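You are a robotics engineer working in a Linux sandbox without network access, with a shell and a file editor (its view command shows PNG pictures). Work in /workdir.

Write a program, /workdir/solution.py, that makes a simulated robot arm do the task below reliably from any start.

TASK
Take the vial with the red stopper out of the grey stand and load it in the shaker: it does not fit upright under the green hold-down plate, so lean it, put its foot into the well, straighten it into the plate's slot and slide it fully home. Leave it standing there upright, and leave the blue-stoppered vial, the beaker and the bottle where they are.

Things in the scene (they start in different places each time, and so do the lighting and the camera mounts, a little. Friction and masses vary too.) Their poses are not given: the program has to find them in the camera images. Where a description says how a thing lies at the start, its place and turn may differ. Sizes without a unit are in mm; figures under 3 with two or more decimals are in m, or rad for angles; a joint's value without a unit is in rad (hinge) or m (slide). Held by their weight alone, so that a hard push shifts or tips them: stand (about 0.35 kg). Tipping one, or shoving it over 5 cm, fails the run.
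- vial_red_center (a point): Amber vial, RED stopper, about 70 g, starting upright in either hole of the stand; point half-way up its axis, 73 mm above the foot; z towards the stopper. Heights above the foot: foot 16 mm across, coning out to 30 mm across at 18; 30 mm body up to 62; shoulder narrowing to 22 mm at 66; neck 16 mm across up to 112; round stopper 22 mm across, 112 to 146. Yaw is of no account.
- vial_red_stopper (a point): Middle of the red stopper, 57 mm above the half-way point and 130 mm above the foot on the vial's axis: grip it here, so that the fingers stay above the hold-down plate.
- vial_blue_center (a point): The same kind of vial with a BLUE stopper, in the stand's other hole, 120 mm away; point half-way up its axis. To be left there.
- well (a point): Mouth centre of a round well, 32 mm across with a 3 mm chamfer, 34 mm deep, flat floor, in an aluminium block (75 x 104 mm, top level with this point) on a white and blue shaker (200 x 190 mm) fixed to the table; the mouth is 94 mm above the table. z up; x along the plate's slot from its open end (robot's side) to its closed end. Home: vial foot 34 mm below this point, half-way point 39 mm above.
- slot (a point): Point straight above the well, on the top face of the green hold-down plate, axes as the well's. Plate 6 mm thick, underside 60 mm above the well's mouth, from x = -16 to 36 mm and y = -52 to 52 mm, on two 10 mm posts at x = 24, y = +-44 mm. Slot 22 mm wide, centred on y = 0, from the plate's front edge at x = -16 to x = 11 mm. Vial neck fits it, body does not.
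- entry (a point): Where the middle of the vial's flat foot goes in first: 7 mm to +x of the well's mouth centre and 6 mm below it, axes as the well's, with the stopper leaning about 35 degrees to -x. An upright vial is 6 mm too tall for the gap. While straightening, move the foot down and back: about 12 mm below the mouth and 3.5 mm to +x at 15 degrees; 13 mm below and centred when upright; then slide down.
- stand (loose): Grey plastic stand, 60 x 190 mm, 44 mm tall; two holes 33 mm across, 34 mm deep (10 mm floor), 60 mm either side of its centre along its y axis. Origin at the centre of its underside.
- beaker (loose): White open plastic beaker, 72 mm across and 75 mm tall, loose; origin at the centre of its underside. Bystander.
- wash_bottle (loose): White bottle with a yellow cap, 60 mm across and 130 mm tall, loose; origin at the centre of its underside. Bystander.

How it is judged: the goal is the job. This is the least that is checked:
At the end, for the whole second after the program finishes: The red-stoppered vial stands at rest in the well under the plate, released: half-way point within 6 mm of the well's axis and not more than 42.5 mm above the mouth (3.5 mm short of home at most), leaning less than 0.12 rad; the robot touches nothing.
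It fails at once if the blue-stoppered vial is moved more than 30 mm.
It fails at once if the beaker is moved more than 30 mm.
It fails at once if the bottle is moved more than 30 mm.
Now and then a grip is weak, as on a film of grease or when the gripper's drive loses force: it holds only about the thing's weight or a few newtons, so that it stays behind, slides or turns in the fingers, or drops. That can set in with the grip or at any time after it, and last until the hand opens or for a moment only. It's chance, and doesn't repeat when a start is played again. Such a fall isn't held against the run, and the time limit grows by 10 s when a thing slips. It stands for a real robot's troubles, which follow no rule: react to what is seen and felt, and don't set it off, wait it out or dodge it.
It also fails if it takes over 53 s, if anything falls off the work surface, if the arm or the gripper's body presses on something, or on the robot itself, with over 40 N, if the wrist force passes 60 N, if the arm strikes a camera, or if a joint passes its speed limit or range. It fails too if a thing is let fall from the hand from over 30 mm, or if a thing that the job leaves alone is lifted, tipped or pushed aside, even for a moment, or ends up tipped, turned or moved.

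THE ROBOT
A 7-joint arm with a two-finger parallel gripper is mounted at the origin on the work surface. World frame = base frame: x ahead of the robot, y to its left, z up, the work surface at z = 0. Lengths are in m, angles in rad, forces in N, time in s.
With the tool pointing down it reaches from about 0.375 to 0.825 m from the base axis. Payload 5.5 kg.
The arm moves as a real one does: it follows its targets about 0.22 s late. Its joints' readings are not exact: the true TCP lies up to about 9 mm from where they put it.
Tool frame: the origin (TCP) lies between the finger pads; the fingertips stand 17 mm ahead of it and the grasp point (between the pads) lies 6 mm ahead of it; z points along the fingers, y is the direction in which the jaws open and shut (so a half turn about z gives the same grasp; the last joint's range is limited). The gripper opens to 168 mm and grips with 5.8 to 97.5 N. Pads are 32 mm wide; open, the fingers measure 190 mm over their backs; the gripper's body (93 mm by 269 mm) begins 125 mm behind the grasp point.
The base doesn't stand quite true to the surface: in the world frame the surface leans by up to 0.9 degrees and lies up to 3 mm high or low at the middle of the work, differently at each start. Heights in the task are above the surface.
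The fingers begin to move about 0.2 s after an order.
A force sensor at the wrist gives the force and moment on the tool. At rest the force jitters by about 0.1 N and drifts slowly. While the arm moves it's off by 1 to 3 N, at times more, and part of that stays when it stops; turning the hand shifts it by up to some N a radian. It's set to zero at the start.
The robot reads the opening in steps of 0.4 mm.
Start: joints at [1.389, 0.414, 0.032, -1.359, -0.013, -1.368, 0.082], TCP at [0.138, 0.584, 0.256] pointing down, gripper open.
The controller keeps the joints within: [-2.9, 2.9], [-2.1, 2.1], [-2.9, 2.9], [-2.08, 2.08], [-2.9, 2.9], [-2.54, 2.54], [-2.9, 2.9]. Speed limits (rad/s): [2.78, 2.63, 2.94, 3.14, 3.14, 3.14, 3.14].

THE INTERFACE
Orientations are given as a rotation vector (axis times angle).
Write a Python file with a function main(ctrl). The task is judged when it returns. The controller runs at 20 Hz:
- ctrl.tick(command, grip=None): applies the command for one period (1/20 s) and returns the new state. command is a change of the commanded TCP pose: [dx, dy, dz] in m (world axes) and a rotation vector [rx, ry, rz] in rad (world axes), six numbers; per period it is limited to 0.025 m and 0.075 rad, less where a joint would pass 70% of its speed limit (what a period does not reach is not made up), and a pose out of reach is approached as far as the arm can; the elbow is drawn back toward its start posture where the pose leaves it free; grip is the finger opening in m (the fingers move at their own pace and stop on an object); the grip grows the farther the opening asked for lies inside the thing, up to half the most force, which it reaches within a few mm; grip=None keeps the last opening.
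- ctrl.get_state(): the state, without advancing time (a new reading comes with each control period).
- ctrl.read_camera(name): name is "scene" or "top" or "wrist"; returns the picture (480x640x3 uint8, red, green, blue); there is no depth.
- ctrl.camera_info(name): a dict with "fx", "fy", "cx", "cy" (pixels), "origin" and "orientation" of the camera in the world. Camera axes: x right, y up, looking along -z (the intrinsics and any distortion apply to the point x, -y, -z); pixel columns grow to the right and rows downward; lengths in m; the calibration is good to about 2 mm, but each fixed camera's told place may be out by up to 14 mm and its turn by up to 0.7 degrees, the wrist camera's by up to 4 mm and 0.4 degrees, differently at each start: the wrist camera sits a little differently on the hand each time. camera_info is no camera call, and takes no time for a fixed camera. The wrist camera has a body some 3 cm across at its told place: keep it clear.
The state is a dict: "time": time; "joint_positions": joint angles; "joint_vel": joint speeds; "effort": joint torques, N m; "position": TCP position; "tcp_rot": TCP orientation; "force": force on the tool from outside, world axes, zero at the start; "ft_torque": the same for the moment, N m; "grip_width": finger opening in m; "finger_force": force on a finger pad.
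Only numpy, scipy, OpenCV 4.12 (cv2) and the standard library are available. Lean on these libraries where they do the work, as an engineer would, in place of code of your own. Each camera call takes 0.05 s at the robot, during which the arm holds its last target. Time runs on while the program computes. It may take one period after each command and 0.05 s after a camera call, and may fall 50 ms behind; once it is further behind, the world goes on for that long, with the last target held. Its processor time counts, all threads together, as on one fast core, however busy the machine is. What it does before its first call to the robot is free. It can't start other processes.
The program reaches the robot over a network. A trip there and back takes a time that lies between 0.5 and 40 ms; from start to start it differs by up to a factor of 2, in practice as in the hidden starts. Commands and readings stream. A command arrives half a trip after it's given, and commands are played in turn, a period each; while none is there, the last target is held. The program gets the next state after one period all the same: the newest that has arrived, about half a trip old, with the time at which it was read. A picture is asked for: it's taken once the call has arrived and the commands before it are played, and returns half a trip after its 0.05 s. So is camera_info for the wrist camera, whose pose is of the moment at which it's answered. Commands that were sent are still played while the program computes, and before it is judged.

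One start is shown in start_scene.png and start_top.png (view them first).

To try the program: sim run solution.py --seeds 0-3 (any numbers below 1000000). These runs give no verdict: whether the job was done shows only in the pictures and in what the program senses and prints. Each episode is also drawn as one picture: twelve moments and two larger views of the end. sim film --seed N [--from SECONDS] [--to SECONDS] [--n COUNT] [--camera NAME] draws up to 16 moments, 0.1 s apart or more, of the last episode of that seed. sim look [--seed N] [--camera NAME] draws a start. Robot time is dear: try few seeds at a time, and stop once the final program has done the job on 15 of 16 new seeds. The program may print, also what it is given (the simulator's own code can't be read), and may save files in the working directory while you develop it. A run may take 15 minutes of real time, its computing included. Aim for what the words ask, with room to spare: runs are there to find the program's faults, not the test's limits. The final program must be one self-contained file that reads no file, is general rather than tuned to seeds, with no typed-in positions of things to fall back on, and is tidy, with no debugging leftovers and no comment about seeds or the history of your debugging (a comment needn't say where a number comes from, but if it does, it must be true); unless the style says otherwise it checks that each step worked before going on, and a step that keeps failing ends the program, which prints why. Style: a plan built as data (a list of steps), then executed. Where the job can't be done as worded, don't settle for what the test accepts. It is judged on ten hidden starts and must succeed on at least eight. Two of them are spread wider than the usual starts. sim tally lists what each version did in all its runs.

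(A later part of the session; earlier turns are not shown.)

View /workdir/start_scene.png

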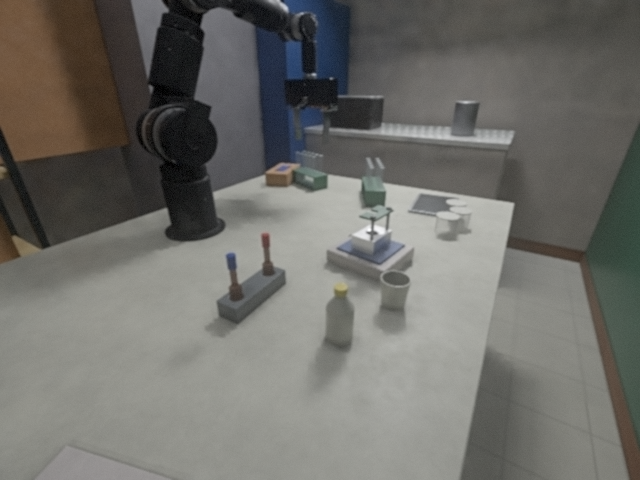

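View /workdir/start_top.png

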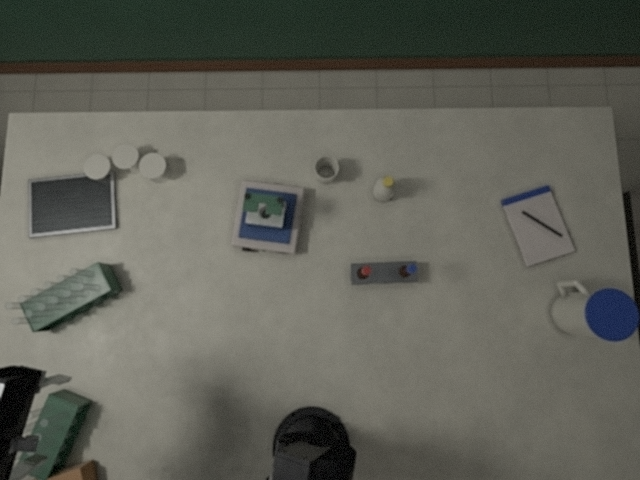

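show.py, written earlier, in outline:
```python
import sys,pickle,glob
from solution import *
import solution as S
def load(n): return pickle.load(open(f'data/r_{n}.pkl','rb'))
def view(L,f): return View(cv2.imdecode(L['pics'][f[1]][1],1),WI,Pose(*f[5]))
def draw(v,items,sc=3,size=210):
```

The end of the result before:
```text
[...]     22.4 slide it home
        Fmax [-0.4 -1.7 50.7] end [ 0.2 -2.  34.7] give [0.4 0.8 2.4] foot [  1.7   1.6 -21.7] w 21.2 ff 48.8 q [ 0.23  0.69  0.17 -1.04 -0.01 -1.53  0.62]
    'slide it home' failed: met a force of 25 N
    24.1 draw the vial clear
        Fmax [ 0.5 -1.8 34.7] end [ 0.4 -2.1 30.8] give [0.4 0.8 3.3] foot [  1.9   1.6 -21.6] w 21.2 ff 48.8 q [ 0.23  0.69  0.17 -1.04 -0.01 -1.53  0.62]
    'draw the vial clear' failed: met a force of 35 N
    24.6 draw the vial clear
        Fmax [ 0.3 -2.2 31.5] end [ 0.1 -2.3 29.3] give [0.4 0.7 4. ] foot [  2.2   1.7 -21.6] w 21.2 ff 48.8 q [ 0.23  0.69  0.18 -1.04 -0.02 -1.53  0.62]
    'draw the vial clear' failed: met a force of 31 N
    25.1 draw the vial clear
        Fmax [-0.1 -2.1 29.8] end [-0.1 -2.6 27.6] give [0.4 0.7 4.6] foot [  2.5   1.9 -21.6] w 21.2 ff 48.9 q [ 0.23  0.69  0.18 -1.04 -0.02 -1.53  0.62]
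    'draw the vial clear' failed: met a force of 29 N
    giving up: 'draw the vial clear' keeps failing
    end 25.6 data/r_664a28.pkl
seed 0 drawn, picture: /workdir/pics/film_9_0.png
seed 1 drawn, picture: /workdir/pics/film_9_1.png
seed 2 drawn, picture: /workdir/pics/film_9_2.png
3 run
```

```bash
cd /workdir; python3 - <<'E'
from show import *
o=[]
for n in ('7c5fce','c46e9d','664a28'):
    L=load(n)
    for f in [f for f in L['fits'] if f[0]=='stand'][:3]:
        o.append(draw(view(L,f),[(STAND,Pose(*f[3]))],2,320))
sheet(o)
E
```

View /workdir/m.png

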